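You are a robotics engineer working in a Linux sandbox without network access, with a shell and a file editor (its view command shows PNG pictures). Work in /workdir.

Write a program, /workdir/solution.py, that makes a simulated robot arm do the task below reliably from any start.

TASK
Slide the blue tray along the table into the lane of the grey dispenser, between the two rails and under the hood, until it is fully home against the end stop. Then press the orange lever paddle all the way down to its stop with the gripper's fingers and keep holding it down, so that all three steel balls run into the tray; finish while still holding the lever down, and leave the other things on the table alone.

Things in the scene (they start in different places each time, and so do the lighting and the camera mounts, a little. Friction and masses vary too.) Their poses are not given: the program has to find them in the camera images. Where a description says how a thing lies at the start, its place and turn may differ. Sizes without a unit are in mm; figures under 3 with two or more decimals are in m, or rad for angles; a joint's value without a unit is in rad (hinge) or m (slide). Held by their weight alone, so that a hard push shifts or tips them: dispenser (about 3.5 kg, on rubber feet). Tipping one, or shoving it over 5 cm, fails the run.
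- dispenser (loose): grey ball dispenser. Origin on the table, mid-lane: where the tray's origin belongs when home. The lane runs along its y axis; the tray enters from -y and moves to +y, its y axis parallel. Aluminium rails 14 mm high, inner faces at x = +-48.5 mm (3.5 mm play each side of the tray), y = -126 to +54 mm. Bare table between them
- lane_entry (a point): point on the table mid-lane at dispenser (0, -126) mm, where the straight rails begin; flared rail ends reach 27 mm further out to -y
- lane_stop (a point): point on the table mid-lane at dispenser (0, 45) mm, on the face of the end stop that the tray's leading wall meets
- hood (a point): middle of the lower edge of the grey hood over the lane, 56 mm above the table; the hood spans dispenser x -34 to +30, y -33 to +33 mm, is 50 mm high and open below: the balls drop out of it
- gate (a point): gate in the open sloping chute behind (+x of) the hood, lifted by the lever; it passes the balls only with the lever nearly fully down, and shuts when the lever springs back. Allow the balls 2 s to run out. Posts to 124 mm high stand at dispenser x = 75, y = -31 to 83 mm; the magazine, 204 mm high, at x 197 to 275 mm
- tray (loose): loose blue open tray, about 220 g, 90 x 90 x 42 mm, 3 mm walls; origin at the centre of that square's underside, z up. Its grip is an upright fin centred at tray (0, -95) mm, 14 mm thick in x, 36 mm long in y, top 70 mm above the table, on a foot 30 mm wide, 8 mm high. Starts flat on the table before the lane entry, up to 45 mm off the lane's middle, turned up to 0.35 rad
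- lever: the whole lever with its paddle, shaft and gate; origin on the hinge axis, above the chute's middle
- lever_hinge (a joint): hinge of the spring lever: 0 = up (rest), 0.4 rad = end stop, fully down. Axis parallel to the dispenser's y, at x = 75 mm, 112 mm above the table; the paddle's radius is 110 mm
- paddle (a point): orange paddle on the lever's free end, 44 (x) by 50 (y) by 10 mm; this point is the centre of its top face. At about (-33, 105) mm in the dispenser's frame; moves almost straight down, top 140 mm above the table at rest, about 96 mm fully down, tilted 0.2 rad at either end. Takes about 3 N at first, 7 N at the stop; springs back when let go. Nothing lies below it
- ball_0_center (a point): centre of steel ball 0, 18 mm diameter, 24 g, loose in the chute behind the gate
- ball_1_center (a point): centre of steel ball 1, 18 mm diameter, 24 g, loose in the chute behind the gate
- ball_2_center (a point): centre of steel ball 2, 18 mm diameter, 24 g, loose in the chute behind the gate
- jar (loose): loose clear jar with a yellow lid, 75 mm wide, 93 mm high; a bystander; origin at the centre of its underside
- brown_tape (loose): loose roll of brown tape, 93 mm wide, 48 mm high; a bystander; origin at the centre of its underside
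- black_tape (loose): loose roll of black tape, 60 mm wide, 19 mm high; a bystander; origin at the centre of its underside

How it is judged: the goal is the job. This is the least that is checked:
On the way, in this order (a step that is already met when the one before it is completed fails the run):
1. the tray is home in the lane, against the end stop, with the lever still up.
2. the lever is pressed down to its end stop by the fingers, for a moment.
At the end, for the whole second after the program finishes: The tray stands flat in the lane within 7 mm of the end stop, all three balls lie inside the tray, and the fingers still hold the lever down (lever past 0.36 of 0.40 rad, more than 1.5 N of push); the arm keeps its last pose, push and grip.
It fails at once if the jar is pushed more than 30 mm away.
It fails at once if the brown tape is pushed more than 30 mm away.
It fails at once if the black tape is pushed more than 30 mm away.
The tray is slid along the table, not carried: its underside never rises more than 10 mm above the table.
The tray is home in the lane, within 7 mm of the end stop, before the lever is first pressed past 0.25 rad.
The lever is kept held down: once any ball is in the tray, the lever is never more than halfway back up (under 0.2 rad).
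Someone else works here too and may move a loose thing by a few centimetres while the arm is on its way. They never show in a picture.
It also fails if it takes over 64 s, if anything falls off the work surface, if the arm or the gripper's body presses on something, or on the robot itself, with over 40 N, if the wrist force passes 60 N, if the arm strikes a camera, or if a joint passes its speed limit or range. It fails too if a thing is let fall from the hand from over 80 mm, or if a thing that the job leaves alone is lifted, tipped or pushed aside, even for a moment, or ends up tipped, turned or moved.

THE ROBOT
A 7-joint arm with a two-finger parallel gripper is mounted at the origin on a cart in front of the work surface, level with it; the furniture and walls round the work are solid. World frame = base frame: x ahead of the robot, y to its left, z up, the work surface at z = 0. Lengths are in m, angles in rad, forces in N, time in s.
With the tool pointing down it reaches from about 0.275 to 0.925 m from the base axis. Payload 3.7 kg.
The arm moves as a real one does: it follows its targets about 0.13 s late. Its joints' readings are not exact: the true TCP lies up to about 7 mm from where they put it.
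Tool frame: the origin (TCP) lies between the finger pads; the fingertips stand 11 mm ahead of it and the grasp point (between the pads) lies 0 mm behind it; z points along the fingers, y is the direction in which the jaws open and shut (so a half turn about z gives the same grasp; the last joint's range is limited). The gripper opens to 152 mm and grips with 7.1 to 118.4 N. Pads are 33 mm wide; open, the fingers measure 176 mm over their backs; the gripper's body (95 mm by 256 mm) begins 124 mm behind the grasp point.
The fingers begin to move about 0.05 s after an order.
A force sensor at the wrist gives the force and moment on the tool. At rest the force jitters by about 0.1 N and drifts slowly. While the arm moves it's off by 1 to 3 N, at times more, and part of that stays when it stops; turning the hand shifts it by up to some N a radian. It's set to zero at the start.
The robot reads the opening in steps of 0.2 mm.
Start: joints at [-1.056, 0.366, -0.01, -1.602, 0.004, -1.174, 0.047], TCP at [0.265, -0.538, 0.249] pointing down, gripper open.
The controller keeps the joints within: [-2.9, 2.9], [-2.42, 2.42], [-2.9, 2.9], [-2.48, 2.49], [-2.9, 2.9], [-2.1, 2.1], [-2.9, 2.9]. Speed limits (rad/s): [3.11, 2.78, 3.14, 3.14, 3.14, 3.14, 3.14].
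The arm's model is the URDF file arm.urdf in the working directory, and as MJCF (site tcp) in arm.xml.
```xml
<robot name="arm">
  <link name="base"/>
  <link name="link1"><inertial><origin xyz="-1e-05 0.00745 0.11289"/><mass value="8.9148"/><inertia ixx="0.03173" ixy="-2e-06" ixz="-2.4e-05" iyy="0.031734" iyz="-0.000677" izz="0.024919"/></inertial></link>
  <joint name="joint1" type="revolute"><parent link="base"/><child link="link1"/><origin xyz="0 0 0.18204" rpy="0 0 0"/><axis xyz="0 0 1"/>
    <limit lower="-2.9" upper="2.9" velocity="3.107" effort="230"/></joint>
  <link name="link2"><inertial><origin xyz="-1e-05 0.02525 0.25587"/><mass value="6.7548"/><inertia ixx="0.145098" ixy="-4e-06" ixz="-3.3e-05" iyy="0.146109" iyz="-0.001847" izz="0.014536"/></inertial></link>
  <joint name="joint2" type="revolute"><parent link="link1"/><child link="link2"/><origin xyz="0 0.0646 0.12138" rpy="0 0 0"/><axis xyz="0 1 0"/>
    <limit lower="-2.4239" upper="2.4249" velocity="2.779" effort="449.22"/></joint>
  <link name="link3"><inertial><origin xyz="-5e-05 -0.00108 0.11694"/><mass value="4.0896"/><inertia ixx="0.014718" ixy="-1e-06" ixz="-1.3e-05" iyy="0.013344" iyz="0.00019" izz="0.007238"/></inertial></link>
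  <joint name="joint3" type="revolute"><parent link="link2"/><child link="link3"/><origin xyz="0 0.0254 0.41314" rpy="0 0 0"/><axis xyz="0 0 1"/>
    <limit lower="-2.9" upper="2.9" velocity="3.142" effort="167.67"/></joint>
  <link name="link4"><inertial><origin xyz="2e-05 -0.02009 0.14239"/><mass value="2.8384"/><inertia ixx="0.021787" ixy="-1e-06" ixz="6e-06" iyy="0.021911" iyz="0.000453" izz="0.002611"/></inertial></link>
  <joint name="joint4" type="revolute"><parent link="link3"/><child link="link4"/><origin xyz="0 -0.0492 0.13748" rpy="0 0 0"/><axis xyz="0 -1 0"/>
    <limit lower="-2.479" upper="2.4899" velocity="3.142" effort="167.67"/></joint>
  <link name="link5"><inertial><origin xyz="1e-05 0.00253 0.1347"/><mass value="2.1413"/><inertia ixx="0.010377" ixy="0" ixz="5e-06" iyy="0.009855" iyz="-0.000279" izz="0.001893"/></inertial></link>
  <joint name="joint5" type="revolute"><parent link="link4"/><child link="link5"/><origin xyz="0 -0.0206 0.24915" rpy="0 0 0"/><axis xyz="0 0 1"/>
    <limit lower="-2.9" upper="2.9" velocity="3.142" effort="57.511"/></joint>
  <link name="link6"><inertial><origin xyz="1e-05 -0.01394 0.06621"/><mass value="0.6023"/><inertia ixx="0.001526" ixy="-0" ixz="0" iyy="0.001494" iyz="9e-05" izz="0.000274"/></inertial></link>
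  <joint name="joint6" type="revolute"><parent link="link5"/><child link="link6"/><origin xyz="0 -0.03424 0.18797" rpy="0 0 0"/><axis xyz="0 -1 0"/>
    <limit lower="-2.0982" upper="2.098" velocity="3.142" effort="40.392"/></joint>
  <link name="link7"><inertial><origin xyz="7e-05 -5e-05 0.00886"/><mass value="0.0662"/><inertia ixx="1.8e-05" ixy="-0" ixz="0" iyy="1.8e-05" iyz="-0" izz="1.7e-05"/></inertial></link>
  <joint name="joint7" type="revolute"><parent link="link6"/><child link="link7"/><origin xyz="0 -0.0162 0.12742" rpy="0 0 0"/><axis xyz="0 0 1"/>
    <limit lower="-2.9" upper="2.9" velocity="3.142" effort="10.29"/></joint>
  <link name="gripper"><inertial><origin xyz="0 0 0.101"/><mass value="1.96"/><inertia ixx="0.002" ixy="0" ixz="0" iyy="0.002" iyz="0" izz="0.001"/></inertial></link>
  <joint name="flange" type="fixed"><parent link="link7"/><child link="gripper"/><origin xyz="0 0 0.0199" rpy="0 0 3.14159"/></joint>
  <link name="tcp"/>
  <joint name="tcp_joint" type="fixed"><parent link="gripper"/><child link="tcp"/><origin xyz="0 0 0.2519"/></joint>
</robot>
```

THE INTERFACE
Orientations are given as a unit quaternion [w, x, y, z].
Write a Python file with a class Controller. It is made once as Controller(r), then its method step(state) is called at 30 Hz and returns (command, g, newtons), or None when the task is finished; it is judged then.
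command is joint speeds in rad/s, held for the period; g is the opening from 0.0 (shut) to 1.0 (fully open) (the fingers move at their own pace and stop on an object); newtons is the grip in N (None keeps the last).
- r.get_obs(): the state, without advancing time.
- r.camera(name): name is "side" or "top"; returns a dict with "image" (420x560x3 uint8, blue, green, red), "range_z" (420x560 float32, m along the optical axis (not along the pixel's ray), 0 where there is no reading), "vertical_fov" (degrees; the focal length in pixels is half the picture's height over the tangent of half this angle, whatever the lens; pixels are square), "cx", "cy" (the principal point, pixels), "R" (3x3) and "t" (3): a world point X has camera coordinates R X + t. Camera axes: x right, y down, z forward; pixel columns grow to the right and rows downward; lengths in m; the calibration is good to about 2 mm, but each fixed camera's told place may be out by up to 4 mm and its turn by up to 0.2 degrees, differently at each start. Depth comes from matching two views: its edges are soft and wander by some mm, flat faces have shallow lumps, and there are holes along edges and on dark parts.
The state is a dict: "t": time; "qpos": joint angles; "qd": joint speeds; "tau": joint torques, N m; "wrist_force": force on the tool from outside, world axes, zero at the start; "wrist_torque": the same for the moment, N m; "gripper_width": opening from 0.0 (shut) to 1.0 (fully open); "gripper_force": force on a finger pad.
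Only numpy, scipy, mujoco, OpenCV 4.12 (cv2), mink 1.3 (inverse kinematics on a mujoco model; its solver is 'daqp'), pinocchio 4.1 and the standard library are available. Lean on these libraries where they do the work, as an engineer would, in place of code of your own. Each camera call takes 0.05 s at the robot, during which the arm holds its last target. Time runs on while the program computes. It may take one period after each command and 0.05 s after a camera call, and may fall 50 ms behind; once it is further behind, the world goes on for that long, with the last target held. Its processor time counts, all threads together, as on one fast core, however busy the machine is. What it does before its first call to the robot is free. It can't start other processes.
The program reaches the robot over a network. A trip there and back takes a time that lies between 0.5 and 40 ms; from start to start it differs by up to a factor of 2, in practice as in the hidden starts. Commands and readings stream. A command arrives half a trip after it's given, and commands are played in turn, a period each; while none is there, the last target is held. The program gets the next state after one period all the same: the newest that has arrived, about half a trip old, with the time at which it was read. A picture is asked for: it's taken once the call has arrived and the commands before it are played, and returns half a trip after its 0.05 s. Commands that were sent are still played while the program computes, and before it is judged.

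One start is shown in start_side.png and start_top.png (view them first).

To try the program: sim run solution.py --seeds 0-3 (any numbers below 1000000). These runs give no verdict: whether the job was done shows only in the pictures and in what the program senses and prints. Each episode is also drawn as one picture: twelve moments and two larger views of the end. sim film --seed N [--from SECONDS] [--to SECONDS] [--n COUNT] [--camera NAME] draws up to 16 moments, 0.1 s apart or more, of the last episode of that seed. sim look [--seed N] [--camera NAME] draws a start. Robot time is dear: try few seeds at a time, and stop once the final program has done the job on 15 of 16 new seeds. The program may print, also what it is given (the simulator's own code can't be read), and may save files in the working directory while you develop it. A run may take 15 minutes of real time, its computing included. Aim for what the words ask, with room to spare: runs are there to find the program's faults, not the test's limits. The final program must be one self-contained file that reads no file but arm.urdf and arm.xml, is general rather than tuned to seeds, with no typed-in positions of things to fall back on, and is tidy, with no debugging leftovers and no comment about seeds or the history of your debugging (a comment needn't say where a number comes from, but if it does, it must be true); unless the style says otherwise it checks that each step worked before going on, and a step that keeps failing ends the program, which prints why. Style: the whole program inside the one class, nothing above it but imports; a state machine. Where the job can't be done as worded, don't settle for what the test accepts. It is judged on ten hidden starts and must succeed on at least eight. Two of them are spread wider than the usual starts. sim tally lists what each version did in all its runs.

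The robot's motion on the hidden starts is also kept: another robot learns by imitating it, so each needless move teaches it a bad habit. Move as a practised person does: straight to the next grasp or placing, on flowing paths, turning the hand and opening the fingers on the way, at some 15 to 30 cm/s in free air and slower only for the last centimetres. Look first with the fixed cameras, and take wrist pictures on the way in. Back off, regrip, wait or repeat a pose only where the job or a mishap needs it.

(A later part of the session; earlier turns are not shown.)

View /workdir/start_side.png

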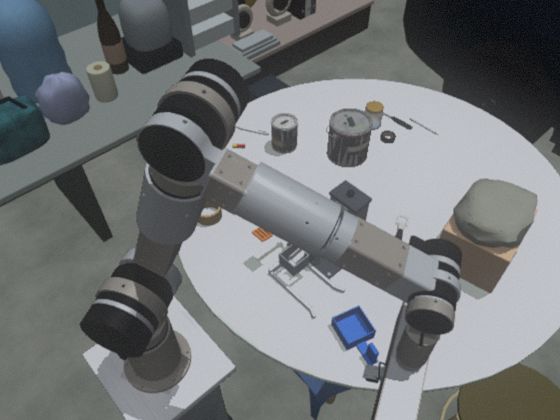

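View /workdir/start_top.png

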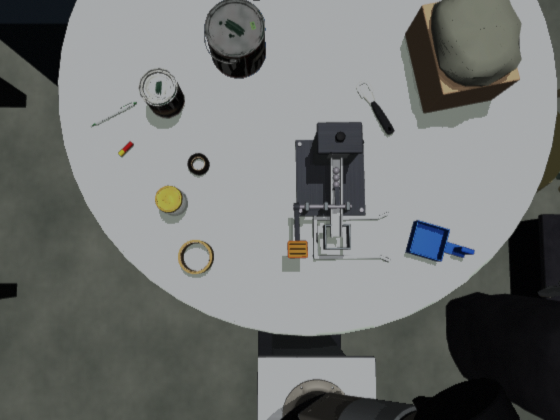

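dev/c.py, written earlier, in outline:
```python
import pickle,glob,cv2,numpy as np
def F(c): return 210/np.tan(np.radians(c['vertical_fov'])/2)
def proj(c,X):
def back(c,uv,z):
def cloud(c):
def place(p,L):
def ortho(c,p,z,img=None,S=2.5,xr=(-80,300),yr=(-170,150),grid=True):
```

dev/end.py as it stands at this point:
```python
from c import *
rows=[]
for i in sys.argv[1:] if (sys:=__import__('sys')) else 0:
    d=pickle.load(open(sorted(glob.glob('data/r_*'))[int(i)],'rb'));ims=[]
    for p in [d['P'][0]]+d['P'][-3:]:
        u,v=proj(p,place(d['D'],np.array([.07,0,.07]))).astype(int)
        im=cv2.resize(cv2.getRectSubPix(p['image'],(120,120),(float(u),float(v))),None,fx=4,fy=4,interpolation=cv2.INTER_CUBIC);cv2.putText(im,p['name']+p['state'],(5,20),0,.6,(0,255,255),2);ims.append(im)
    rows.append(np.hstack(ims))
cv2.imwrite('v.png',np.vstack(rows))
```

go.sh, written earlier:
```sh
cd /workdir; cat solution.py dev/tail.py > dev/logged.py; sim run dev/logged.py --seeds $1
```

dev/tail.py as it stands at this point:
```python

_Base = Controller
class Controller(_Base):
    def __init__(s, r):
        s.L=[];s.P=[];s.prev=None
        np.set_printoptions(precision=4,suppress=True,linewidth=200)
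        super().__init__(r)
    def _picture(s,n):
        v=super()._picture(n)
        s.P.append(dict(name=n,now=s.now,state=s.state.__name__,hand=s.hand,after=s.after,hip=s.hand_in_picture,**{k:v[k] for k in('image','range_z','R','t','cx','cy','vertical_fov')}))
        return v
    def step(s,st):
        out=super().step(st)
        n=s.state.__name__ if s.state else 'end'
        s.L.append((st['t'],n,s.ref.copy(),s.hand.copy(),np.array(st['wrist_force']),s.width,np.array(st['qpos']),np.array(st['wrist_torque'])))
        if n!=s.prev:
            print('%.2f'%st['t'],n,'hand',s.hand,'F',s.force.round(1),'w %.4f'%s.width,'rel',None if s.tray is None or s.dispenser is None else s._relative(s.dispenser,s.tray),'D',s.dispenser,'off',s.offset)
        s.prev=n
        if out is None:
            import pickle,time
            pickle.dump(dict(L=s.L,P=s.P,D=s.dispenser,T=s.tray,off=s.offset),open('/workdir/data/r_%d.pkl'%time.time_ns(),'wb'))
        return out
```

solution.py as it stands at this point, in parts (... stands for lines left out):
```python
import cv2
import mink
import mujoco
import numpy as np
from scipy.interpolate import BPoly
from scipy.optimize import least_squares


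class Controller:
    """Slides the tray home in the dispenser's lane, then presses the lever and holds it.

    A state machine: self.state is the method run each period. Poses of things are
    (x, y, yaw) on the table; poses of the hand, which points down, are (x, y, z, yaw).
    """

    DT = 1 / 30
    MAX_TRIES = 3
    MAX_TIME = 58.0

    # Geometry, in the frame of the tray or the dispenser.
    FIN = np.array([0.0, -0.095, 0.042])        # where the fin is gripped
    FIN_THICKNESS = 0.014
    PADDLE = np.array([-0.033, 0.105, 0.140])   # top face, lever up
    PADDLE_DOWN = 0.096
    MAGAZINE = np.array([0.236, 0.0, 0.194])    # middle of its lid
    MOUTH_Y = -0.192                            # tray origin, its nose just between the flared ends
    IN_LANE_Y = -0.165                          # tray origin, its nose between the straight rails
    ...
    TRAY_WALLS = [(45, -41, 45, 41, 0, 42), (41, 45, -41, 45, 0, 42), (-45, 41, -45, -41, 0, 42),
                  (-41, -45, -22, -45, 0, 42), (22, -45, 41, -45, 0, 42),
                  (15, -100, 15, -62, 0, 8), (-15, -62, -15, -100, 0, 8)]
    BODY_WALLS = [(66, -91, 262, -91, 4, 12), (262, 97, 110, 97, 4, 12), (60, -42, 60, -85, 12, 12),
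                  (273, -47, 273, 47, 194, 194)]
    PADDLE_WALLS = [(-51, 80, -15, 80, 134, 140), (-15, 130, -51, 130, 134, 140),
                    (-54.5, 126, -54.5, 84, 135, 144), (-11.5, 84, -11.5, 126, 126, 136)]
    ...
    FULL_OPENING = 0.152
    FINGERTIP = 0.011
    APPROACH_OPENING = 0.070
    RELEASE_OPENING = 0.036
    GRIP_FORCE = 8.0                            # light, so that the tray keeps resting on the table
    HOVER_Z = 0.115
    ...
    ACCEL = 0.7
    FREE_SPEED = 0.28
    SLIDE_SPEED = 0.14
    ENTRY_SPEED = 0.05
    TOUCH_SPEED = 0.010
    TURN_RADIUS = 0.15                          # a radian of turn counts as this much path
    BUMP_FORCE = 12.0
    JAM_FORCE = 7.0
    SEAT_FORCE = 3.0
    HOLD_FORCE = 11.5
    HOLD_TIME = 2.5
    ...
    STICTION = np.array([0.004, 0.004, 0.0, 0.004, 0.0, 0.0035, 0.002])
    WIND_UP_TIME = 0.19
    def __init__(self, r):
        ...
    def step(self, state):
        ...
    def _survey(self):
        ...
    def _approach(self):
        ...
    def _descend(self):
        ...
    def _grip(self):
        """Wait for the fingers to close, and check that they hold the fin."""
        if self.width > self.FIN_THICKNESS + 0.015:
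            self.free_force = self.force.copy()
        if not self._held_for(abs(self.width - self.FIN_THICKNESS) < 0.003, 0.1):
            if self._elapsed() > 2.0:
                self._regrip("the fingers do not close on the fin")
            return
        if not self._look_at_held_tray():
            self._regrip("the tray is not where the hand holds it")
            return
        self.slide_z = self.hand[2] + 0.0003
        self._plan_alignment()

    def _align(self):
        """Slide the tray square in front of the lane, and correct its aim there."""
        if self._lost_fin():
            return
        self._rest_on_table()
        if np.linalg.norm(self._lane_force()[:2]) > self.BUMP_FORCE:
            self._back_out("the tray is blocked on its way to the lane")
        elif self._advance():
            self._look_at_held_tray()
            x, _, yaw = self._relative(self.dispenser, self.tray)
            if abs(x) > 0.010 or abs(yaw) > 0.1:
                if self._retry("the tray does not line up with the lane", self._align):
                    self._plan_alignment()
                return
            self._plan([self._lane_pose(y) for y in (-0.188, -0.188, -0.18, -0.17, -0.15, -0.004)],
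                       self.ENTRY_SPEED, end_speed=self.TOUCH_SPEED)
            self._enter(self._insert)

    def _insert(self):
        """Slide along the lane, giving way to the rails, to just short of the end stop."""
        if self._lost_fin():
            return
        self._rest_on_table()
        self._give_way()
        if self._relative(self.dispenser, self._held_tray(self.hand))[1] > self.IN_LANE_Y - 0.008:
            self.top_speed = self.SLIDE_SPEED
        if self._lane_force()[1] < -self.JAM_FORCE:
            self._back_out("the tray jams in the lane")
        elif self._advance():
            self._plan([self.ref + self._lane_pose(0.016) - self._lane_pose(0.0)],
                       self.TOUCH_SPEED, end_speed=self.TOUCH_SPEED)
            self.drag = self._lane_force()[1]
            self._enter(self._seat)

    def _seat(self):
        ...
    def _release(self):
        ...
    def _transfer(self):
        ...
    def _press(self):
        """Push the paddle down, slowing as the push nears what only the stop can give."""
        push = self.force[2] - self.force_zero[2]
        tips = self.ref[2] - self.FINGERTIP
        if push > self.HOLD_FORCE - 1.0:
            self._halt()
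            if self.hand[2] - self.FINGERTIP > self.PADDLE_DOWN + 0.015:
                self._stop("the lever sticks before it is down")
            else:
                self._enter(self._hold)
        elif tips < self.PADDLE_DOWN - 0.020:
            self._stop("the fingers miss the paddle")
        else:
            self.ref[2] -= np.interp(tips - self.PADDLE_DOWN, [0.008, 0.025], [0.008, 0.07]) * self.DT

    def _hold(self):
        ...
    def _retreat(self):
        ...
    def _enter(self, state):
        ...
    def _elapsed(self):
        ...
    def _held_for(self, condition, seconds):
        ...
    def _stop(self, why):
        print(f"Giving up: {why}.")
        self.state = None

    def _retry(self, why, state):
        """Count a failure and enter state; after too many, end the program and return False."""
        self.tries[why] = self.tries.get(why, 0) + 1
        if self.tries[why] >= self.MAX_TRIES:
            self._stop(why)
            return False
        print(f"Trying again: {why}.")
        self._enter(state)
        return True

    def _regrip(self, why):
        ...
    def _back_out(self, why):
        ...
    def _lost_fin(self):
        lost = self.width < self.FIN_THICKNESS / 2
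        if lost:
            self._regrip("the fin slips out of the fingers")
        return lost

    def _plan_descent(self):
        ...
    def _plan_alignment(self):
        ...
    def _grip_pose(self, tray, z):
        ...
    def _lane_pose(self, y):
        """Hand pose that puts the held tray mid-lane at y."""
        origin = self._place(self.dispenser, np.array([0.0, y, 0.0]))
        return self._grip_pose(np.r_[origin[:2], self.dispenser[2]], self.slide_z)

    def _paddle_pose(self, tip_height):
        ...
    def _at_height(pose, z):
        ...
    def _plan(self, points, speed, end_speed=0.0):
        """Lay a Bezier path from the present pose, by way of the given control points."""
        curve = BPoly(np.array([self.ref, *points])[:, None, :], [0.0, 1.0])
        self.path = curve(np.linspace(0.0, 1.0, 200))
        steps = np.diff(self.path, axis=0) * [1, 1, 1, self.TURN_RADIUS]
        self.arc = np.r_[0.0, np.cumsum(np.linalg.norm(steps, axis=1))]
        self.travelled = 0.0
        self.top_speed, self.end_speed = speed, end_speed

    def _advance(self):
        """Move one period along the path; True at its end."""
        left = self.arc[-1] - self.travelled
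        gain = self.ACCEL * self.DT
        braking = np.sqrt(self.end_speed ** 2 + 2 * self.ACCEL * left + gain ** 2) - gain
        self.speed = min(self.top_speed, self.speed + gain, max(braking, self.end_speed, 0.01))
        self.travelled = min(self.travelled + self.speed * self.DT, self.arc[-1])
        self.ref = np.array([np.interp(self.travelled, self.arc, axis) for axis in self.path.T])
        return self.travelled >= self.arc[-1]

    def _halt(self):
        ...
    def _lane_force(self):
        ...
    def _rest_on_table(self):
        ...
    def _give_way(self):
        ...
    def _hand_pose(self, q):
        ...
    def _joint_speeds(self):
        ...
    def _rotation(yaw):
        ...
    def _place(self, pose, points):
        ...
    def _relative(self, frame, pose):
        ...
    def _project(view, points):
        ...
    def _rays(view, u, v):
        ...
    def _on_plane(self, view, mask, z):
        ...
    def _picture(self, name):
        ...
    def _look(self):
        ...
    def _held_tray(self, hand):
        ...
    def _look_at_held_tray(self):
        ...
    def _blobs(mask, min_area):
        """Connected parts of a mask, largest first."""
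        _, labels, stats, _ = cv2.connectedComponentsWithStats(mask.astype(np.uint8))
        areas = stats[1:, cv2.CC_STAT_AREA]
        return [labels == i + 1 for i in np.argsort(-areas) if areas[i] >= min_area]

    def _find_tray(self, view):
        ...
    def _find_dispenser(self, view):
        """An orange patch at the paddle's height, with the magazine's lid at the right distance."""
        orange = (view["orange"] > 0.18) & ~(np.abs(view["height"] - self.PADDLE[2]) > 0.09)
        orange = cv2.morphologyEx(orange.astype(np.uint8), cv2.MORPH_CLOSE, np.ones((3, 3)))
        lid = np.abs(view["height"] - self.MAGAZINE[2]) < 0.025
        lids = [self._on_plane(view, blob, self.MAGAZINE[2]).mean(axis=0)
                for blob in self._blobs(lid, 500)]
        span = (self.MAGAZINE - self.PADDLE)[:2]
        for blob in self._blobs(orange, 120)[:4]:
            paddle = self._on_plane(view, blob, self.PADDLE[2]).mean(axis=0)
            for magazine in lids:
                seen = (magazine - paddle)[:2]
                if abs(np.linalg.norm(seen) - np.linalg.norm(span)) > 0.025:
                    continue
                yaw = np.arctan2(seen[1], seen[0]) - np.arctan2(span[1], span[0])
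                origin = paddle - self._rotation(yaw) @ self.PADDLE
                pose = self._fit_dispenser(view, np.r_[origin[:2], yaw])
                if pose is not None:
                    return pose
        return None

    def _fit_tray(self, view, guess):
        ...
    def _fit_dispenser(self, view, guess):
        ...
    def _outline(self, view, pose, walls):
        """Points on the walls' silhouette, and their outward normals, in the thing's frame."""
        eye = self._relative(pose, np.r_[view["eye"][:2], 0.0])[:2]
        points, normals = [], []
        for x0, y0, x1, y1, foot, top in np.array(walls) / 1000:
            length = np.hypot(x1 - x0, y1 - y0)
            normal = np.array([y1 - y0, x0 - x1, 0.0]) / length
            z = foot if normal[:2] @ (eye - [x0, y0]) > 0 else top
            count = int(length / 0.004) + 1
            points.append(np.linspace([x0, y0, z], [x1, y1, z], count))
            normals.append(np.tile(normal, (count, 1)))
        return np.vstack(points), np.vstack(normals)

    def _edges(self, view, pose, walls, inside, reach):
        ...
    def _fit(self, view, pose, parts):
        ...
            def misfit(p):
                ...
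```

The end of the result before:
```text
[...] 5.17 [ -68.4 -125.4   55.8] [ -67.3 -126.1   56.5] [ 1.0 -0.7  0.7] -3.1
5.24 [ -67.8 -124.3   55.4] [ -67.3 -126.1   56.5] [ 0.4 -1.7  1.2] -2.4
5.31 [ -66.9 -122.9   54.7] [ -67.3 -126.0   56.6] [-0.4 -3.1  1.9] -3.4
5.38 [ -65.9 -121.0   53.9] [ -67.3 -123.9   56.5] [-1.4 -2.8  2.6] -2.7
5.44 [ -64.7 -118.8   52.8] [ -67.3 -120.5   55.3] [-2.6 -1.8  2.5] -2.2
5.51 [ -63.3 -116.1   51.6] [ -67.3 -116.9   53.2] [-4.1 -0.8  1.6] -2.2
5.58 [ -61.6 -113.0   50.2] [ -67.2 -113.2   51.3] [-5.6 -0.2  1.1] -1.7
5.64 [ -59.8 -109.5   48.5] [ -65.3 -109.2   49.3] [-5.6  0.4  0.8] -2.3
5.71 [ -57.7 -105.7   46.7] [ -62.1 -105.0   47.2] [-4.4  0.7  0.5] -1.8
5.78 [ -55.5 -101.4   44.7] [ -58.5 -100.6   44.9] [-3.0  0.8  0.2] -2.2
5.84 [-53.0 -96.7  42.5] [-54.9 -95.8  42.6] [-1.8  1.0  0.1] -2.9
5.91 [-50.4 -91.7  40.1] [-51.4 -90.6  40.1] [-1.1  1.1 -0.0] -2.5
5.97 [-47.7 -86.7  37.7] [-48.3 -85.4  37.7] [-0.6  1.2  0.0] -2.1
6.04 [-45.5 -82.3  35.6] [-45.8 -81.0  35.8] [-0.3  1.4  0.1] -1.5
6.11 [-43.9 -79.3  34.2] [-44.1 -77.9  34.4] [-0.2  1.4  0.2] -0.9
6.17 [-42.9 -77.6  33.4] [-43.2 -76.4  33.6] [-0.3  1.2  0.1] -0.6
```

```bash
cd /workdir; cat > dev/ident.py <<'E'
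import numpy as np,pickle
class Controller:
    def __init__(s,r):
        s.L=[];s.i=0
        seg=[(0,10),(.1,12),(0,25),(-.01,45),(0,25),(.12,1),(0,30),(.12,1),(0,30),(.12,1),(0,30),(-.1,25),(.03,40),(0,10),(-.3,1),(0,30)]
        s.v=np.concatenate([np.full(n,v) for v,n in seg])
    def step(s,st):
        if s.i>=len(s.v):
            pickle.dump(s.L,open('/workdir/data/ident.pkl','wb'));return None
        v=s.v[s.i]*np.array([1,-1,1,1,1,1,1]);s.i+=1
        s.L.append((st['t'],st['qpos'],v,st['tau']));return v,1.0,None
E
sim run dev/ident.py --seeds 1
cat > dev/id2.py <<'E'
from c import *
L=pickle.load(open('data/ident.pkl','rb'));t=np.array([l[0] for l in L]);q=np.array([l[1] for l in L]);V=np.array([l[2] for l in L]);U=np.cumsum(V,0)/30;q=q-q[0];tau=np.array([l[3] for l in L])
from scipy.signal import lfilter
tt=np.arange(0,t[-1],.002);pan=[]
for j in range(7):
    y=np.interp(tt,t+1/30,U[:,j]);a=np.exp(-.002/.052)
    for _ in range(2): y=lfilter([1-a],[1,-a],y)
    y=np.interp(t-.03,tt,y)
    pan.append(('j%d err, target, tau'%(j+1),[1e3*(y-q[:,j]),1e3*y,tau[:,j]-tau[:,j].mean()]))
plot('v2.png',t,pan)
E
python3 dev/id2.py
```

View /workdir/v2.png

```text
seed 1: ran (11.83 s)
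  peaks (forces smoothed over 0.04 s; joint_speed as a share of its limit): {'wrist_N': 3.66, 'joint_speed': 0.05}
seed 1 drawn, picture: /workdir/pics/film_6_1.png
1 run
```

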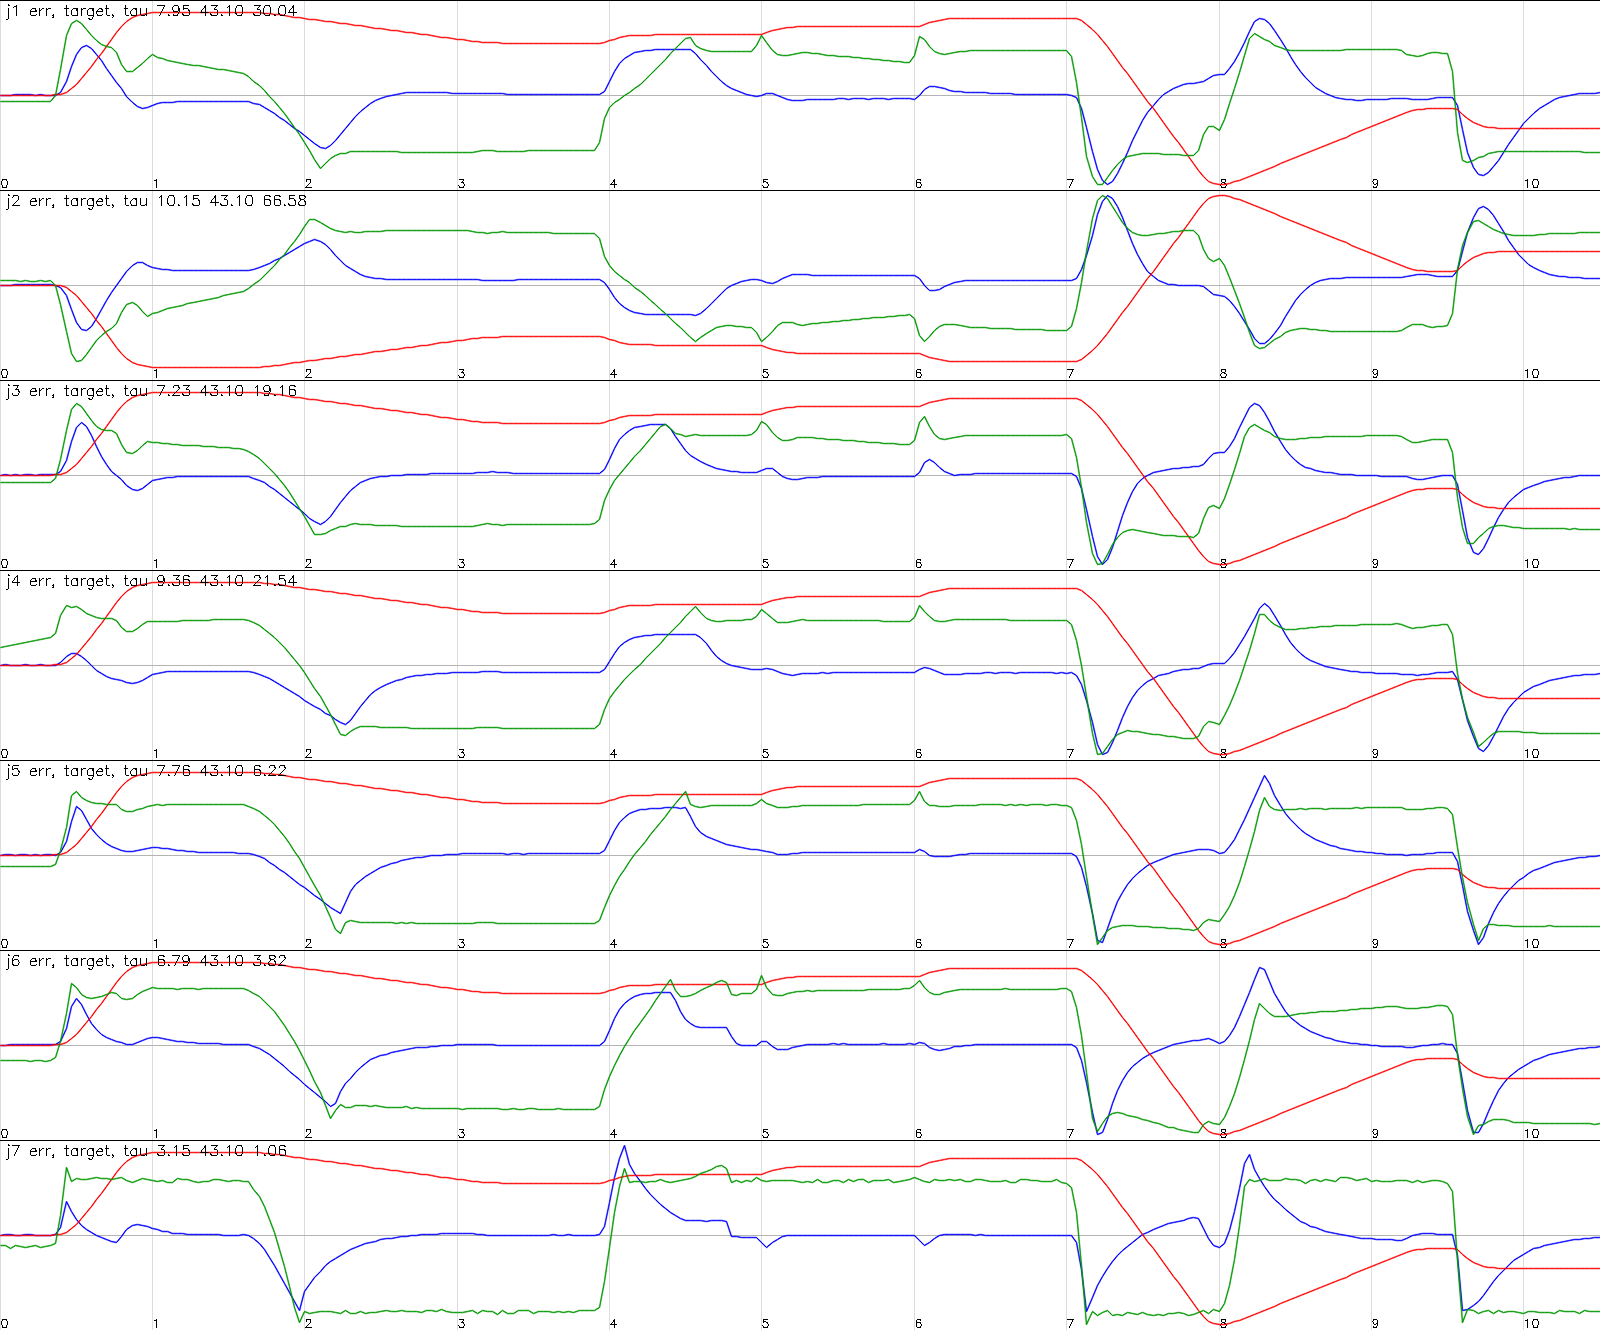

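```bash
cd /workdir; cat >> dev/id2.py <<'E'
from scipy.optimize import least_squares
def sim(p,j):
    d,ta,b,Ti,visc,off=p;y=np.interp(tt,t+1/30,U[:,j])*1e3+off;a=np.exp(-.002/ta)
    for _ in range(2): y=lfilter([1-a],[1,-a],y)
    x=0;I=0;o=np.empty(len(y))
    for i,u in enumerate(y):
        e=u-x;s=e+I;I+=e*.002/Ti
        x+=(s-min(max(s,-b),b))*min(1,.002/abs(visc));o[i]=x
    return np.interp(t-d,tt,o)
for j in range(7):
    f=least_squares(lambda p:(sim(p,j)-1e3*q[:,j])[t>1.5],[.03,.05,5,.2,.02,.1],diff_step=1e-2,x_scale=[.01,.01,1,.1,.01,1]);print(j+1,f.x.round(3),f.fun.std().round(2))
    m=(t>4.2)&(t<4.4);e=pan[j][1][0]
    print('  slope',np.polyfit(t[m],tau[m,j],1)[0]/ (e[m].mean()-f.x[5]*-1),'fric',(tau[(t>6.5)&(t<7),j].mean()-tau[(t>3.3)&(t<3.8),j].mean())/2)
E
python3 dev/id2.py
```

```text
1 [0.018 0.052 6.134 0.22  0.029 0.013] 0.39
  slope 12.657659349110046 fric 16.894161373927705
2 [ 0.018  0.053  7.215  0.186  0.035 -0.663] 0.38
  slope 25.358678018298637 fric -36.03510633740249
3 [ 0.046  0.04   5.429  0.18   0.015 -0.092] 0.22
  slope 8.258804582652857 fric 9.579941475646567
4 [4.80e-02 3.90e-02 7.13e+00 1.95e-01 3.00e-03 7.87e-01] 0.18
  slope 9.655973776313676 fric 13.055244803044737
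5 [ 2.900e-02  4.900e-02  5.945e+00  2.100e-01  2.000e-03 -1.240e-01] 0.1
  slope 3.366144529217976 fric 4.120785390719191
6 [ 3.000e-02  4.800e-02  5.124e+00  2.100e-01  2.000e-03 -1.000e-03] 0.14
  slope 2.3341227244487066 fric 2.5662033008817695
7 [9.000e-03 5.900e-02 2.038e+00 2.430e-01 2.000e-03 5.000e-03] 0.06
  slope 0.10271127900843981 fric 0.7788630628389027
```

```bash
cd /workdir; cat > solution.py <<'E'
import cv2
import mink
import mujoco
import numpy as np
from scipy.interpolate import BPoly
from scipy.ndimage import grey_closing
from scipy.optimize import least_squares


class Controller:
    """Slides the tray home in the dispenser's lane, then presses the lever and holds it.

    A state machine; self.state is the method that is run each period:
    survey, approach, descend, grip, align, insert, seat, release, transfer, press, hold,
    and retreat after a mishap. Poses of things are (x, y, yaw) in the world as the top
    camera sees it; poses of the hand, which points down, are (x, y, z, yaw).
    """

    DT = 1 / 30
    MAX_TRIES = 3
    MAX_TIME = 58.0
    MAX_STATE_TIME = 8.0

    # Geometry, in the frame of the tray or of the dispenser.
    FIN = np.array([0.0, -0.095, 0.042])        # where the fin is gripped
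    FIN_THICKNESS = 0.014
    PADDLE = np.array([-0.033, 0.105, 0.140])   # top face, lever up
    PADDLE_DOWN_Z = 0.096
    MAGAZINE = np.array([0.236, 0.0, 0.194])    # middle of its lid
    BALL_QUEUE = np.array([[0.128, 0.0, 0.100], [0.186, 0.0, 0.108]])   # chute behind the gate
    MOUTH_Y = -0.192                            # tray origin, nose just between the flared ends
    IN_LANE_Y = -0.171                          # tray origin, nose at the straight rails
    HOME_TOLERANCE = 0.006

    # Outlines, as upright walls (x0, y0, x1, y1, foot, top) in mm, the outside on the right.
    TRAY_WALLS = [(45, -41, 45, 41, 0, 42), (41, 45, -41, 45, 0, 42), (-45, 41, -45, -41, 0, 42),
                  (-41, -45, -19, -45, 0, 42), (19, -45, 41, -45, 0, 42),
                  (15, -100, 15, -62, 0, 8), (-15, -62, -15, -100, 0, 8)]
    BODY_WALLS = [(66, -91, 262, -91, 4, 12), (262, 97, 110, 97, 4, 12),
                  (60, -42, 60, -85, 12, 12), (273, -47, 273, 47, 194, 194)]
    PADDLE_WALLS = [(-51, 80, -15, 80, 134, 140), (-15, 130, -51, 130, 134, 140),
                    (-54.5, 126, -54.5, 84, 135, 144), (-11.5, 84, -11.5, 126, 126, 136)]

    # Hand.
    FULL_OPENING = 0.152
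    APPROACH_OPENING = 0.070
    RELEASE_OPENING = 0.036
    FINGERTIP = 0.011
    HOVER_Z = 0.115
    GRIP_FORCE = 8.0                            # light: the fin slips before anything is forced

    # Motion.
    ACCEL = 0.7
    FREE_SPEED = 0.28
    SLIDE_SPEED = 0.14
    ENTRY_SPEED = 0.05
    TOUCH_SPEED = 0.011
    TURN_RADIUS = 0.15                          # a radian of turn counts as this much path

    # A joint that reverses sticks until its servo has wound up, so its target is given a lead.
    STICTION = np.array([0.0052, 0.0062, 0.0, 0.0060, 0.0, 0.0044, 0.0017])
    WIND_UP_TIME = 0.2

    # Forces and waits.
    BUMP_FORCE = 12.0
    JAM_FORCE = 7.0
    SEAT_FORCE = 3.0
    HOLD_FORCE = (11.5, 18.0)                   # more than the spring alone can give
    RUN_OUT_TIME = 2.3

    def __init__(self, r):
        self.r = r
        model = mujoco.MjModel.from_xml_path("arm.xml")
        self.target = mink.Configuration(model)
        self.measured = mink.Configuration(model)
        self.hand_task = mink.FrameTask("tcp", "site", position_cost=1.0, orientation_cost=0.5)
        self.posture_task = mink.PostureTask(model, cost=[1e-3, 1e-3, 2e-2, 1e-3, 1e-3, 1e-3, 1e-3])
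        self.limits = [mink.ConfigurationLimit(model, min_distance_from_limits=0.05),
                       mink.VelocityLimit(model, {f"joint{i}": 1.8 for i in range(1, 8)})]

        q = r.get_obs()["qpos"]
        self.target.update(q)
        self.posture_task.set_target(q)
        self.ref = self._hand_pose(q)           # where the hand is told to be
        self.speed = 0.0
        self.heading, self.wound, self.lead = np.zeros((3, 7))
        self.opening = self.FULL_OPENING
        self.tray = self.dispenser = None
        self.offset = np.zeros(3)               # the arm's (x, y, yaw) minus the camera's
        self.slide_z = self.resting_z = self.FIN[2]
        self.mean_force, self.force_zero = np.zeros((2, 3))
        self.tries = {}
        self.now = 0.0
        self._enter(self._survey)

    def step(self, state):
        self.now = state["t"]
        self.hand = self._hand_pose(state["qpos"])
        self.width = state["gripper_width"] * self.FULL_OPENING
        self.mean_force += 0.3 * (state["wrist_force"] - self.mean_force)
        self.force = state["wrist_force"] - self.force_zero
        if self.now > self.MAX_TIME or self._elapsed() > self.MAX_STATE_TIME:
            self._stop(f"out of time in step '{self.state.__name__.strip('_')}'")
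        else:
            self.state()
        if self.state is None:
            return None
        return self._joint_speeds(), self.opening / self.FULL_OPENING, self.GRIP_FORCE

    # ------------------------------------------------------------------ states

    def _survey(self):
        """Find the dispenser and the tray, and set off for the fin."""
        if not self._look(self.tray):
            missing = "dispenser" if self.dispenser is None else "tray"
            self._retry(f"the {missing} is not seen", self._survey)
            return
        hover = self._grip_pose(self.tray, self.HOVER_Z)
        above = self._at_height(hover, np.clip(self.ref[2], self.HOVER_Z, 0.2))
        self.opening = self.APPROACH_OPENING
        self._plan([above, hover], self.FREE_SPEED, end_speed=0.08)
        self._enter(self._approach)

    def _approach(self):
        """Swing over the fin, and look again there: things may have been moved meanwhile."""
        if not self._advance():
            return
        self._look(self.tray)
        grip = self._grip_pose(self.tray, self.FIN[2])
        above = self._at_height(grip, self.HOVER_Z - 0.010)
        self._plan([above, above, grip], self.SLIDE_SPEED)
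        self._zero_force()
        self._enter(self._descend)

    def _descend(self):
        """Lower the open fingers round the fin."""
        if self.force[2] > self.BUMP_FORCE:
            self._start_over("the fingers land on something")
        elif self._advance():
            self.opening = 0.0
            self._enter(self._grip)

    def _grip(self):
        """Wait for the fingers to close, and check that they hold the fin."""
        if self.width > self.FIN_THICKNESS + 0.035:
            self._zero_force()
        if not self._held_for(abs(self.width - self.FIN_THICKNESS) < 0.003, 0.1):
            if self._elapsed() > 1.5:
                self._start_over("the fingers do not close on the fin")
            return
        self.slide_z = self.resting_z = self.hand[2]
        x, y, yaw = self._relative(self.dispenser, self._held_tray(self.hand))
        if y > self.IN_LANE_Y and abs(x) < 0.010 and abs(yaw) < 0.1:
            self._begin_insertion(y)
        elif self._sight_held_tray():
            self._begin_alignment()
        else:
            self._start_over("the tray is not seen in the hand")

    def _align(self):
        """Slide the tray square to the mouth of the lane, and check its aim there."""
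        self._rest_on_table()
        if self.width < self.FIN_THICKNESS / 2:
            self._start_over("the fin slips out")
        elif np.linalg.norm(self._obstruction()) > self.JAM_FORCE + 2.0:
            self._back_out("the tray is blocked on its way to the lane")
        elif self._advance():
            self._sight_held_tray()
            x, y, yaw = self._relative(self.dispenser, self._held_tray(self.ref))
            if abs(x) < 0.010 and abs(yaw) < 0.1:
                self._begin_insertion(y)
            else:
                self._back_out("the tray does not line up with the lane")

    def _insert(self):
        """Slide along the lane, gently until between the rails, to just short of the end stop."""
        self._rest_on_table()
        self._give_way()
        if self._depth() > self.IN_LANE_Y:
            self.top_speed = self.SLIDE_SPEED
        if self.width < self.FIN_THICKNESS / 2:
            self._start_over("the fin slips out")
        elif self._obstruction()[1] < -self.JAM_FORCE:
            self._back_out("the tray jams in the lane")
        elif self._advance():
            self._plan([self._along_lane(0.014)], self.TOUCH_SPEED, end_speed=self.TOUCH_SPEED)
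            self.drag = min(self._obstruction()[1], 0.0)
            self._enter(self._seat)

    def _seat(self):
        """Creep on until the end stop pushes back, where it should."""
        self._rest_on_table()
        self._give_way()
        pushed_back = self._obstruction()[1] < self.drag - self.SEAT_FORCE
        if pushed_back and self._depth() > -self.HOME_TOLERANCE:
            self._halt()
            self.opening = self.RELEASE_OPENING
            self._enter(self._release)
        elif self._obstruction()[1] < -self.JAM_FORCE or self._advance():
            self._back_out("the end stop is not felt where it should be")

    def _release(self):
        """Once the fingers are off the fin, see where the paddle is and set off for it."""
        if self.width < self.RELEASE_OPENING - 0.010:
            return
        self._look(self._held_tray(self.hand))
        over = self._paddle_pose(self.PADDLE[2] + 0.015)
        self._plan([self._at_height(self.ref, 0.17), self._at_height(self.ref, 0.22),
                    self._at_height(over, 0.25), over], self.FREE_SPEED, end_speed=0.07)
        self._zero_force()
        self._enter(self._transfer)

    def _transfer(self):
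        """Arc over the hood, shutting the fingers; over the paddle, see that the tray stayed home."""
        if self.hand[2] > 0.095:
            self.opening = 0.0
        if np.linalg.norm(self.force) > self.BUMP_FORCE + 4.0:
            self._start_over("the hand bumps into something on its way to the paddle")
        elif self._advance():
            seen = self._look(self.dispenser)
            if seen and self._relative(self.dispenser, self.tray)[1] < -self.HOME_TOLERANCE:
                self._start_over("the tray is not home")
            else:
                self._zero_force()
                self._enter(self._press)

    def _press(self):
        """Push the paddle down, slowly at the last, until its stop is felt."""
        height = self.ref[2] - self.FINGERTIP - self.PADDLE_DOWN_Z
        if self.force[2] > self.HOLD_FORCE[0]:
            if self.hand[2] - self.FINGERTIP - self.PADDLE_DOWN_Z > 0.015:
                self._stop("the lever sticks before it is down")
            else:
                self.ref[2] = self.hand[2]
                self._enter(self._hold)
        elif height < -0.020:
            self._start_over("the fingers miss the paddle")
        else:
            self.ref[2] -= np.interp(height, [0.007, 0.024], [self.TOUCH_SPEED, 0.07]) * self.DT

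    def _hold(self):
        """Keep the lever on its stop until the balls have run out."""
        error = self.force[2] - np.clip(self.force[2], *self.HOLD_FORCE)
        self.ref[2] += np.clip(0.0005 * error, -0.002, 0.002) * self.DT
        if self._elapsed() < self.RUN_OUT_TIME or self.force[2] < self.HOLD_FORCE[0] - 1.5:
            return
        if self._ball_in_chute(self._picture()):
            self._retry("a ball seems to be left in the chute", self._hold)
        else:
            print("Done: the tray is home, the lever is held on its stop, no ball is seen in the chute.")
            self.state = None

    def _retreat(self):
        """Follow the path of a recovery, let the arm settle, and resume."""
        if self._held_for(self._advance(), 0.25):
            self._enter(self.resume)

    # ------------------------------------------------------------- transitions

    def _enter(self, state):
        self.state = state
        self.entered = self.last_false = self.now

    def _elapsed(self):
        return self.now - self.entered

    def _held_for(self, condition, seconds):
        if not condition:
            self.last_false = self.now
        return self.now - self.last_false >= seconds

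    def _stop(self, why):
        print(f"Giving up: {why}.")
        self.state = None

    def _retry(self, why, state):
        """Enter state, unless this failure keeps recurring."""
        self.tries[why] = self.tries.get(why, 0) + 1
        if self.tries[why] >= self.MAX_TRIES:
            self._stop(why)
        else:
            print(f"Trying again: {why}.")
            self._enter(state)

    def _start_over(self, why):
        """Open, and rise to where the wrist does not hide the tray, for a new survey."""
        self._halt()
        self.opening = self.APPROACH_OPENING
        lookout = self._at_height(self.ref, self.HOVER_Z + 0.02)
        if self._depth() > self.MOUTH_Y:
            lookout = self._at_height(self._lane_pose(self.MOUTH_Y), 0.18)
            via = [self._at_height(self.ref, 0.22)] * 2
        else:
            via = []
        self._plan([*via, lookout], 0.18)
        self.resume = self._survey
        self._retry(why, self._retreat)

    def _back_out(self, why):
        """Draw the tray back, clear of the rails, to be lined up anew."""
        self._halt()
        self._plan([self._along_lane(min(self.MOUTH_Y - self._depth(), 0.0) - 0.018)], self.SLIDE_SPEED)
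        self.resume = self._grip
        self._retry(why, self._retreat)

    def _begin_alignment(self):
        """Sideways and square first, then forward, so that the tray clears the rails' ends."""
        corner = self._lane_pose(min((self._depth() + self.MOUTH_Y) / 2, self.MOUTH_Y - 0.018))
        self._plan([corner, corner, self._lane_pose(self.MOUTH_Y)], 0.10, end_speed=0.04)
        self._enter(self._align)

    def _begin_insertion(self, y):
        """Control points crowded at the start take out what is left of the error early."""
        stations = np.minimum(y + np.array([0.004, 0.004, 0.012, 0.022, 0.042, np.inf]), -0.004)
        self._plan([self._lane_pose(s) for s in stations], self.ENTRY_SPEED, end_speed=self.TOUCH_SPEED)
        self._enter(self._insert)

    # ------------------------------------------------------------------ forces

    def _zero_force(self):
        self.force_zero = self.mean_force.copy()

    def _obstruction(self):
        """Force across and along the lane beyond what the table's friction could account for."""
        force = (self._rotation(self.dispenser[2]).T @ self.force)[:2]
        friction = 0.6 * max(self.force[2], 0.0)
        return force - np.clip(force, -friction, friction)

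    def _rest_on_table(self):
        """Ease the held tray up if it is ground into the table, and down if it hangs in the hand."""
        if self.force[2] > 1.0:
            self.resting_z = self.hand[2]
            self.slide_z += np.clip(0.0003 * (self.force[2] - 4.0), 0.0, 0.003) * self.DT
        elif self.force[2] < -0.5:
            self.resting_z = max(self.resting_z - 0.001 * self.DT, self.FIN[2] - 0.006)
            self.slide_z = max(min(self.slide_z, self.resting_z), self.slide_z - 0.01 * self.DT)
        self.path[:, 2] = self.slide_z

    def _give_way(self):
        """Shift the path sideways, away from a rail that pushes on the tray."""
        side = self._obstruction()[0]
        speed = np.clip(0.002 * (side - np.clip(side, -2.5, 2.5)), -0.015, 0.015)
        self.path[:, :3] += self._rotation(self.dispenser[2])[:, 0] * speed * self.DT

    # ------------------------------------------------------------------ motion

    def _plan(self, points, speed, end_speed=0.0):
        """Lay a Bezier path from the present pose, by way of the given control points."""
        curve = BPoly(np.array([self.ref, *points])[:, None, :], [0.0, 1.0])
        self.path = curve(np.linspace(0.0, 1.0, 200))
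        steps = np.diff(self.path, axis=0) * [1, 1, 1, self.TURN_RADIUS]
        self.arc = np.r_[0.0, np.cumsum(np.linalg.norm(steps, axis=1))]
        self.travelled = 0.0
        self.top_speed, self.end_speed = speed, end_speed

    def _advance(self):
        """Move one period along the path; True at its end."""
        left = self.arc[-1] - self.travelled
        change = self.ACCEL * self.DT
        braking = np.sqrt(self.end_speed ** 2 + 2 * self.ACCEL * left + change ** 2) - change
        self.speed = min(self.top_speed, self.speed + change, max(braking, self.end_speed, 0.01))
        self.travelled = min(self.travelled + self.speed * self.DT, self.arc[-1])
        self.ref = np.array([np.interp(self.travelled, self.arc, axis) for axis in self.path.T])
        return self.travelled >= self.arc[-1]

    def _halt(self):
        """Stop where the hand is, not at the target that it lags behind."""
        self.ref = self.hand.copy()
        self.speed = 0.0

    def _hand_pose(self, q):
        """Yaw is the direction in which the jaws close, and so the yaw of a gripped tray."""
        self.measured.update(np.asarray(q))
        tcp = self.measured.get_transform_frame_to_world("tcp", "site")
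        jaws = -tcp.rotation().as_matrix()[:, 1]
        return np.r_[tcp.translation(), np.arctan2(jaws[1], jaws[0])]

    def _joint_speeds(self):
        down = self._rotation(self.ref[3]) @ np.array([[0.0, -1, 0], [-1, 0, 0], [0, 0, -1]])
        self.hand_task.set_target(
            mink.SE3.from_rotation_and_translation(mink.SO3.from_matrix(down), self.ref[:3]))
        speeds = mink.solve_ik(self.target, [self.hand_task, self.posture_task], self.DT, "daqp",
                               damping=1e-6, limits=self.limits)
        self.target.integrate_inplace(speeds, self.DT)

        self.heading = np.clip(self.heading + speeds * self.DT / 0.0006, -1, 1)
        previous, self.lead = self.lead, self.STICTION * (self.heading - self.wound)
        self.wound += (self.heading - self.wound) * self.DT / self.WIND_UP_TIME
        return speeds + (self.lead - previous) / self.DT

    # ---------------------------------------------------------------- geometry

    @staticmethod
    def _rotation(yaw):
        c, s = np.cos(yaw), np.sin(yaw)
        return np.array([[c, -s, 0.0], [s, c, 0.0], [0.0, 0.0, 1.0]])

    @staticmethod
    def _at_height(pose, z):
        return np.r_[pose[:2], z, pose[3]]

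    def _place(self, pose, points):
        """Points of a thing's frame, in the world."""
        return points @ self._rotation(pose[2]).T + [pose[0], pose[1], 0.0]

    def _relative(self, frame, pose):
        return self._rotation(frame[2]).T @ (pose - frame)

    def _hand_at(self, pose, point, z):
        """Hand pose over a point of a thing, turned as the thing is."""
        x, y, yaw = np.r_[self._place(pose, point)[:2], pose[2]] + self.offset
        return np.array([x, y, z, yaw])

    def _grip_pose(self, tray, z):
        return self._hand_at(tray, self.FIN, z)

    def _lane_pose(self, y):
        """Hand pose that puts the held tray mid-lane at y."""
        return self._hand_at(self.dispenser, self.FIN + [0.0, y, 0.0], self.slide_z)

    def _paddle_pose(self, tip_height):
        return self._hand_at(self.dispenser, self.PADDLE, tip_height + self.FINGERTIP)

    def _along_lane(self, distance):
        return self.ref + np.r_[self._rotation(self.dispenser[2])[:, 1] * distance, 0.0]

    def _held_tray(self, hand):
        """Pose of a tray held by the hand."""
        fin = hand[[0, 1, 3]] - self.offset
        return np.r_[self._place(fin, -self.FIN)[:2], fin[2]]

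    def _depth(self):
        """How far along the lane the hand has the tray; 0 is home."""
        return self._relative(self.dispenser, self._held_tray(self.hand))[1]

    # ------------------------------------------------------------------ vision

    def _picture(self):
        """The top camera's view, with the maps of height and colour that are drawn from it."""
        view = dict(self.r.camera("top"))
        after = self.r.get_obs()
        self.hand_in_picture = self._hand_pose(after["qpos"] - 0.05 * after["qd"])
        rows, cols = view["range_z"].shape
        view["focal"] = rows / 2 / np.tan(np.radians(view["vertical_fov"]) / 2)
        view["eye"] = -view["R"].T @ view["t"]
        u = (np.arange(cols) - view["cx"]) / view["focal"]
        v = (np.arange(rows) - view["cy"]) / view["focal"]
        a, b, c = view["R"][:, 2]
        height = view["eye"][2] + view["range_z"] * (a * u + b * v[:, None] + c)
        view["height"] = np.where(view["range_z"] > 0, height, np.nan)
        view["arm"] = cv2.dilate((view["height"] > 0.25).astype(np.uint8), np.ones((9, 9)))
        blue, green, red = cv2.split(view["image"].astype(np.float32))
        view["grey"] = (blue + green + red) / 3
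        view["blue"] = (blue - red) / (blue + red + 20)
        view["orange"] = (red - green) / (red + green + 20)
        return view

    def _look(self, expected_tray):
        """Update the poses of what a new picture shows; True if the tray is among them."""
        view = self._picture()
        dispenser = self._find_dispenser(view)
        if dispenser is None and self.dispenser is not None:
            dispenser = self._fit_dispenser(view, self.dispenser)
        if dispenser is not None:
            self.dispenser = dispenser
        if self.dispenser is None:
            return False
        tray = self._find_tray(view)
        if tray is None and expected_tray is not None:
            tray = self._fit_tray(view, expected_tray)
        if tray is not None:
            self.tray = tray
        return tray is not None

    def _sight_held_tray(self):
        """See the tray in the hand, which shows how the arm's and the camera's coordinates differ."""
        if not self._look(self._held_tray(self.hand)):
            return False
        fin = np.r_[self._place(self.tray, self.FIN)[:2], self.tray[2]]
        offset = self.hand_in_picture[[0, 1, 3]] - fin
        if np.any(np.abs(self._rotation(fin[2]).T @ offset) > [0.022, 0.014, 0.12]):
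            return False
        self.offset = offset
        return True

    @staticmethod
    def _project(view, points):
        p = points @ view["R"].T + view["t"]
        return p[..., :2] / p[..., 2:] * view["focal"] + [view["cx"], view["cy"]]

    @staticmethod
    def _on_plane(view, mask, z):
        """Where the rays of a mask's pixels meet the level plane at z."""
        v, u = np.nonzero(mask)
        rays = np.c_[u - view["cx"], v - view["cy"], np.full(len(u), view["focal"])] @ view["R"]
        return view["eye"] + rays * (z - view["eye"][2]) / rays[:, 2:]

    @staticmethod
    def _blobs(mask, min_area):
        """Connected parts of a mask, largest first."""
        _, labels, stats, _ = cv2.connectedComponentsWithStats(mask.astype(np.uint8))
        areas = stats[1:, cv2.CC_STAT_AREA]
        return [labels == i + 1 for i in np.argsort(-areas) if areas[i] >= min_area]

    def _find_tray(self, view):
        """The blue patch on the table that fits the tray's outline, pointing at the lane."""
        mask = (view["blue"] > 0.3) & ~(np.abs(view["height"] - 0.03) > 0.11)
        for blob in self._blobs(mask, 400)[:3]:
            box = cv2.morphologyEx(blob.astype(np.uint8), cv2.MORPH_CLOSE, np.ones((5, 5)))
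            box = cv2.morphologyEx(box, cv2.MORPH_OPEN, np.ones((15, 15)))
            if not box.any():
                continue
            centre, _, degrees = cv2.minAreaRect(self._on_plane(view, box, 0.021)[:, :2].astype(np.float32))
            turn = (np.radians(degrees) - self.dispenser[2] + np.pi / 4) % (np.pi / 2) - np.pi / 4
            pose = self._fit_tray(view, np.r_[centre, self.dispenser[2] + turn])
            if pose is not None:
                return pose
        return None

    def _find_dispenser(self, view):
        """An orange patch at the paddle's height, with the magazine's lid at the right distance."""
        orange = (view["orange"] > 0.18) & ~(np.abs(view["height"] - self.PADDLE[2]) > 0.07)
        orange = cv2.morphologyEx(orange.astype(np.uint8), cv2.MORPH_CLOSE, np.ones((3, 3)))
        lid = np.abs(view["height"] - self.MAGAZINE[2]) < 0.025
        lids = [self._on_plane(view, blob, self.MAGAZINE[2]).mean(axis=0) for blob in self._blobs(lid, 500)]
        span = (self.MAGAZINE - self.PADDLE)[:2]
        for blob in self._blobs(orange, 120)[:4]:
            paddle = self._on_plane(view, blob, self.PADDLE[2]).mean(axis=0)
            for magazine in lids:
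                seen = (magazine - paddle)[:2]
                if abs(np.linalg.norm(seen) - np.linalg.norm(span)) > 0.025:
                    continue
                yaw = np.arctan2(seen[1], seen[0]) - np.arctan2(span[1], span[0])
                origin = paddle - self._rotation(yaw) @ self.PADDLE
                pose = self._fit_dispenser(view, np.r_[origin[:2], yaw])
                if pose is not None:
                    return pose
        return None

    def _fit_tray(self, view, guess):
        return self._fit(view, guess, [(self.TRAY_WALLS, np.clip(view["blue"] / 0.35, 0, 1))])

    def _fit_dispenser(self, view, guess):
        table = np.median(view["grey"][::8, ::8][np.abs(view["height"][::8, ::8]) < 0.02])
        dark = np.clip((0.72 - view["grey"] / table) / 0.3, 0, 1)
        orange = np.clip(view["orange"] / 0.22, 0, 1)
        return self._fit(view, guess, [(self.BODY_WALLS, dark), (self.PADDLE_WALLS, orange)])

    def _outline(self, view, pose, walls):
        """Points on the walls' silhouette, and their outward normals, in the thing's frame."""
        eye = self._relative(pose, np.r_[view["eye"][:2], 0.0])[:2]
        points, normals = [], []
        for x0, y0, x1, y1, foot, top in np.array(walls) / 1000:
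            length = np.hypot(x1 - x0, y1 - y0)
            normal = np.array([y1 - y0, x0 - x1, 0.0]) / length
            z = foot if normal[:2] @ (eye - [x0, y0]) > 0 else top
            count = int(length / 0.004) + 1
            points.append(np.linspace([x0, y0, z], [x1, y1, z], count))
            normals.append(np.tile(normal, (count, 1)))
        return np.vstack(points), np.vstack(normals)

    def _edges(self, view, pose, walls, inside, reach):
        """Search across the outline, reach pixels each way, for where 'inside' falls from 1 to 0.

        Returns the outline points that have an edge, those edges' pixels, the directions of
        search, and how many points the arm does not hide.
        """
        points, normals = self._outline(view, pose, walls)
        pixels = self._project(view, self._place(pose, points))
        across = self._project(view, self._place(pose, points + 0.001 * normals)) - pixels
        across /= np.linalg.norm(across, axis=1, keepdims=True)
        steps = np.arange(-reach - 1, reach + 1.01, 0.25)
        grid = (pixels[:, None] + steps[:, None] * across[:, None]).astype(np.float32)
        profile = cv2.remap(inside.astype(np.float32), grid, None, cv2.INTER_LINEAR)
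        shown = ~cv2.remap(view["arm"], grid, None, cv2.INTER_NEAREST).any(axis=1)
        drop = profile[:, :-8] - profile[:, 8:]
        peak = drop.max(axis=1)
        weight = np.maximum(drop - 0.7 * peak[:, None], 0) + 1e-9
        shift = weight @ steps[4:-4] / weight.sum(axis=1)
        found = shown & (peak > 0.45)
        return points[found], (pixels + shift[:, None] * across)[found], across[found], shown.sum()

    def _fit(self, view, pose, parts):
        """Refine a pose so that its outline lies on the picture's edges; None if it will not."""
        for reach in (5, 2):
            *found, shown = zip(*(self._edges(view, pose, walls, inside, reach) for walls, inside in parts))
            points, edges, across = map(np.vstack, found)
            if len(points) < 25:
                return None

            def misfit(p):
                return np.sum((self._project(view, self._place(p, points)) - edges) * across, axis=1)

            fit = least_squares(misfit, pose, loss="soft_l1", f_scale=0.4, x_scale=[1, 1, 10], ftol=1e-3)
            pose = fit.x
        good = np.abs(fit.fun) < 1.0
        held_both_ways = np.linalg.eigvalsh(across[good].T @ across[good])[0] > 6
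        return pose if held_both_ways and good.sum() > 0.55 * sum(shown) else None

    def _ball_in_chute(self, view):
        """A ball's dark rim makes a dip in the brightness of the chute's floor."""
        line = self._project(view, self._place(self.dispenser, np.linspace(*self.BALL_QUEUE, 58)))
        grid = line[None].astype(np.float32)
        floor = cv2.remap(view["grey"], grid, None, cv2.INTER_LINEAR)[0]
        shown = cv2.remap(view["arm"], grid, None, cv2.INTER_NEAREST)[0] == 0
        return bool(np.any(shown & (floor < 0.85 * grey_closing(floor, size=25))))
E
cat > dev/tail.py <<'E'

_Base = Controller
class Controller(_Base):
    def __init__(s, r):
        s.L=[];s.P=[];s.prev=None
        np.set_printoptions(precision=4,suppress=True,linewidth=200)
        super().__init__(r)
    def _picture(s):
        v=super()._picture()
        s.P.append(dict(name='top',now=s.now,state=s.state.__name__,hand=s.hand,hip=s.hand_in_picture,**{k:v[k] for k in('image','range_z','R','t','cx','cy','vertical_fov')}))
        return v
    def _look(s,e):
        s.seen=super()._look(e);return s.seen
    def step(s,st):
        s.seen=''
        out=super().step(st)
        n=s.state.__name__ if s.state else 'end'
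        s.L.append((st['t'],n,s.ref.copy(),s.hand.copy(),s.force.copy(),s.width,np.array(st['qpos']),np.array(st['wrist_torque'])))
        if n!=s.prev:
            print('%.2f %-9s'%(st['t'],n),'F',s.force.round(1),s.seen,'rel',None if s.tray is None else s._relative(s.dispenser,s.tray),'D',s.dispenser,'off',s.offset,'depth %.4f z %.4f'%(s._depth(),s.hand[2]))
        s.prev=n
        if out is None:
            import pickle,time
            pickle.dump(dict(L=s.L,P=s.P,D=s.dispenser,T=s.tray,off=s.offset),open('/workdir/data/r_%d.pkl'%time.time_ns(),'wb'))
        return out
E
cat > dev/pl.py <<'E'
import sys
from c import *
ims=[]
for i in sys.argv[1:]:
    d=pickle.load(open(sorted(glob.glob('data/r_*'))[int(i)],'rb'));L=d['L']
    t=np.array([l[0] for l in L]);F=np.array([l[4] for l in L]);H=np.array([l[3] for l in L]);Rf=np.array([l[2] for l in L]);n=np.array([l[1] for l in L])
    m=np.isin(n,['_align','_insert','_seat']);D=d['D'];c,s=np.cos(D[2]),np.sin(D[2])
    x=(H[:,0]-d['off'][0]-D[0])*c+(H[:,1]-d['off'][1]-D[1])*s;k=np.isin(n,['_insert','_seat'])
    z0=H[m][0,2]
    print(i,'Fz slide pct',np.percentile(F[m,2],[5,25,50,75,100]).round(1),'dz',((H[m,2]-z0)*1e3).min().round(1),((H[m,2]-z0)*1e3).max().round(1),'lane x',(x[k]*1e3).min().round(1),(x[k]*1e3).max().round(1),'Fx',(F[k,0]*c+F[k,1]*s).min().round(1),(F[k,0]*c+F[k,1]*s).max().round(1),'Fy',(-F[k,0]*s+F[k,1]*c).min().round(1),'hold',F[n=='_hold',2].max().round(1),F[-1,2].round(1),'q7',max(l[6][6] for l in L).round(2))
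    plot('v2.png',t,[('Fz dz lane_x',[F[:,2],(H[:,2]-z0)*m*1e3,x*k*1e3])],H=240);ims.append(cv2.imread('v2.png'))
cv2.imwrite('v2.png',np.vstack(ims))
E
bash dev/go.sh 0-3; python3 dev/pl.py -4 -3 -2 -1; sed -i "s/d\['P'\]\[-3:\]/d['P'][-3:]/" dev/end.py; python3 dev/end.py -4 -3 -2 -1
```

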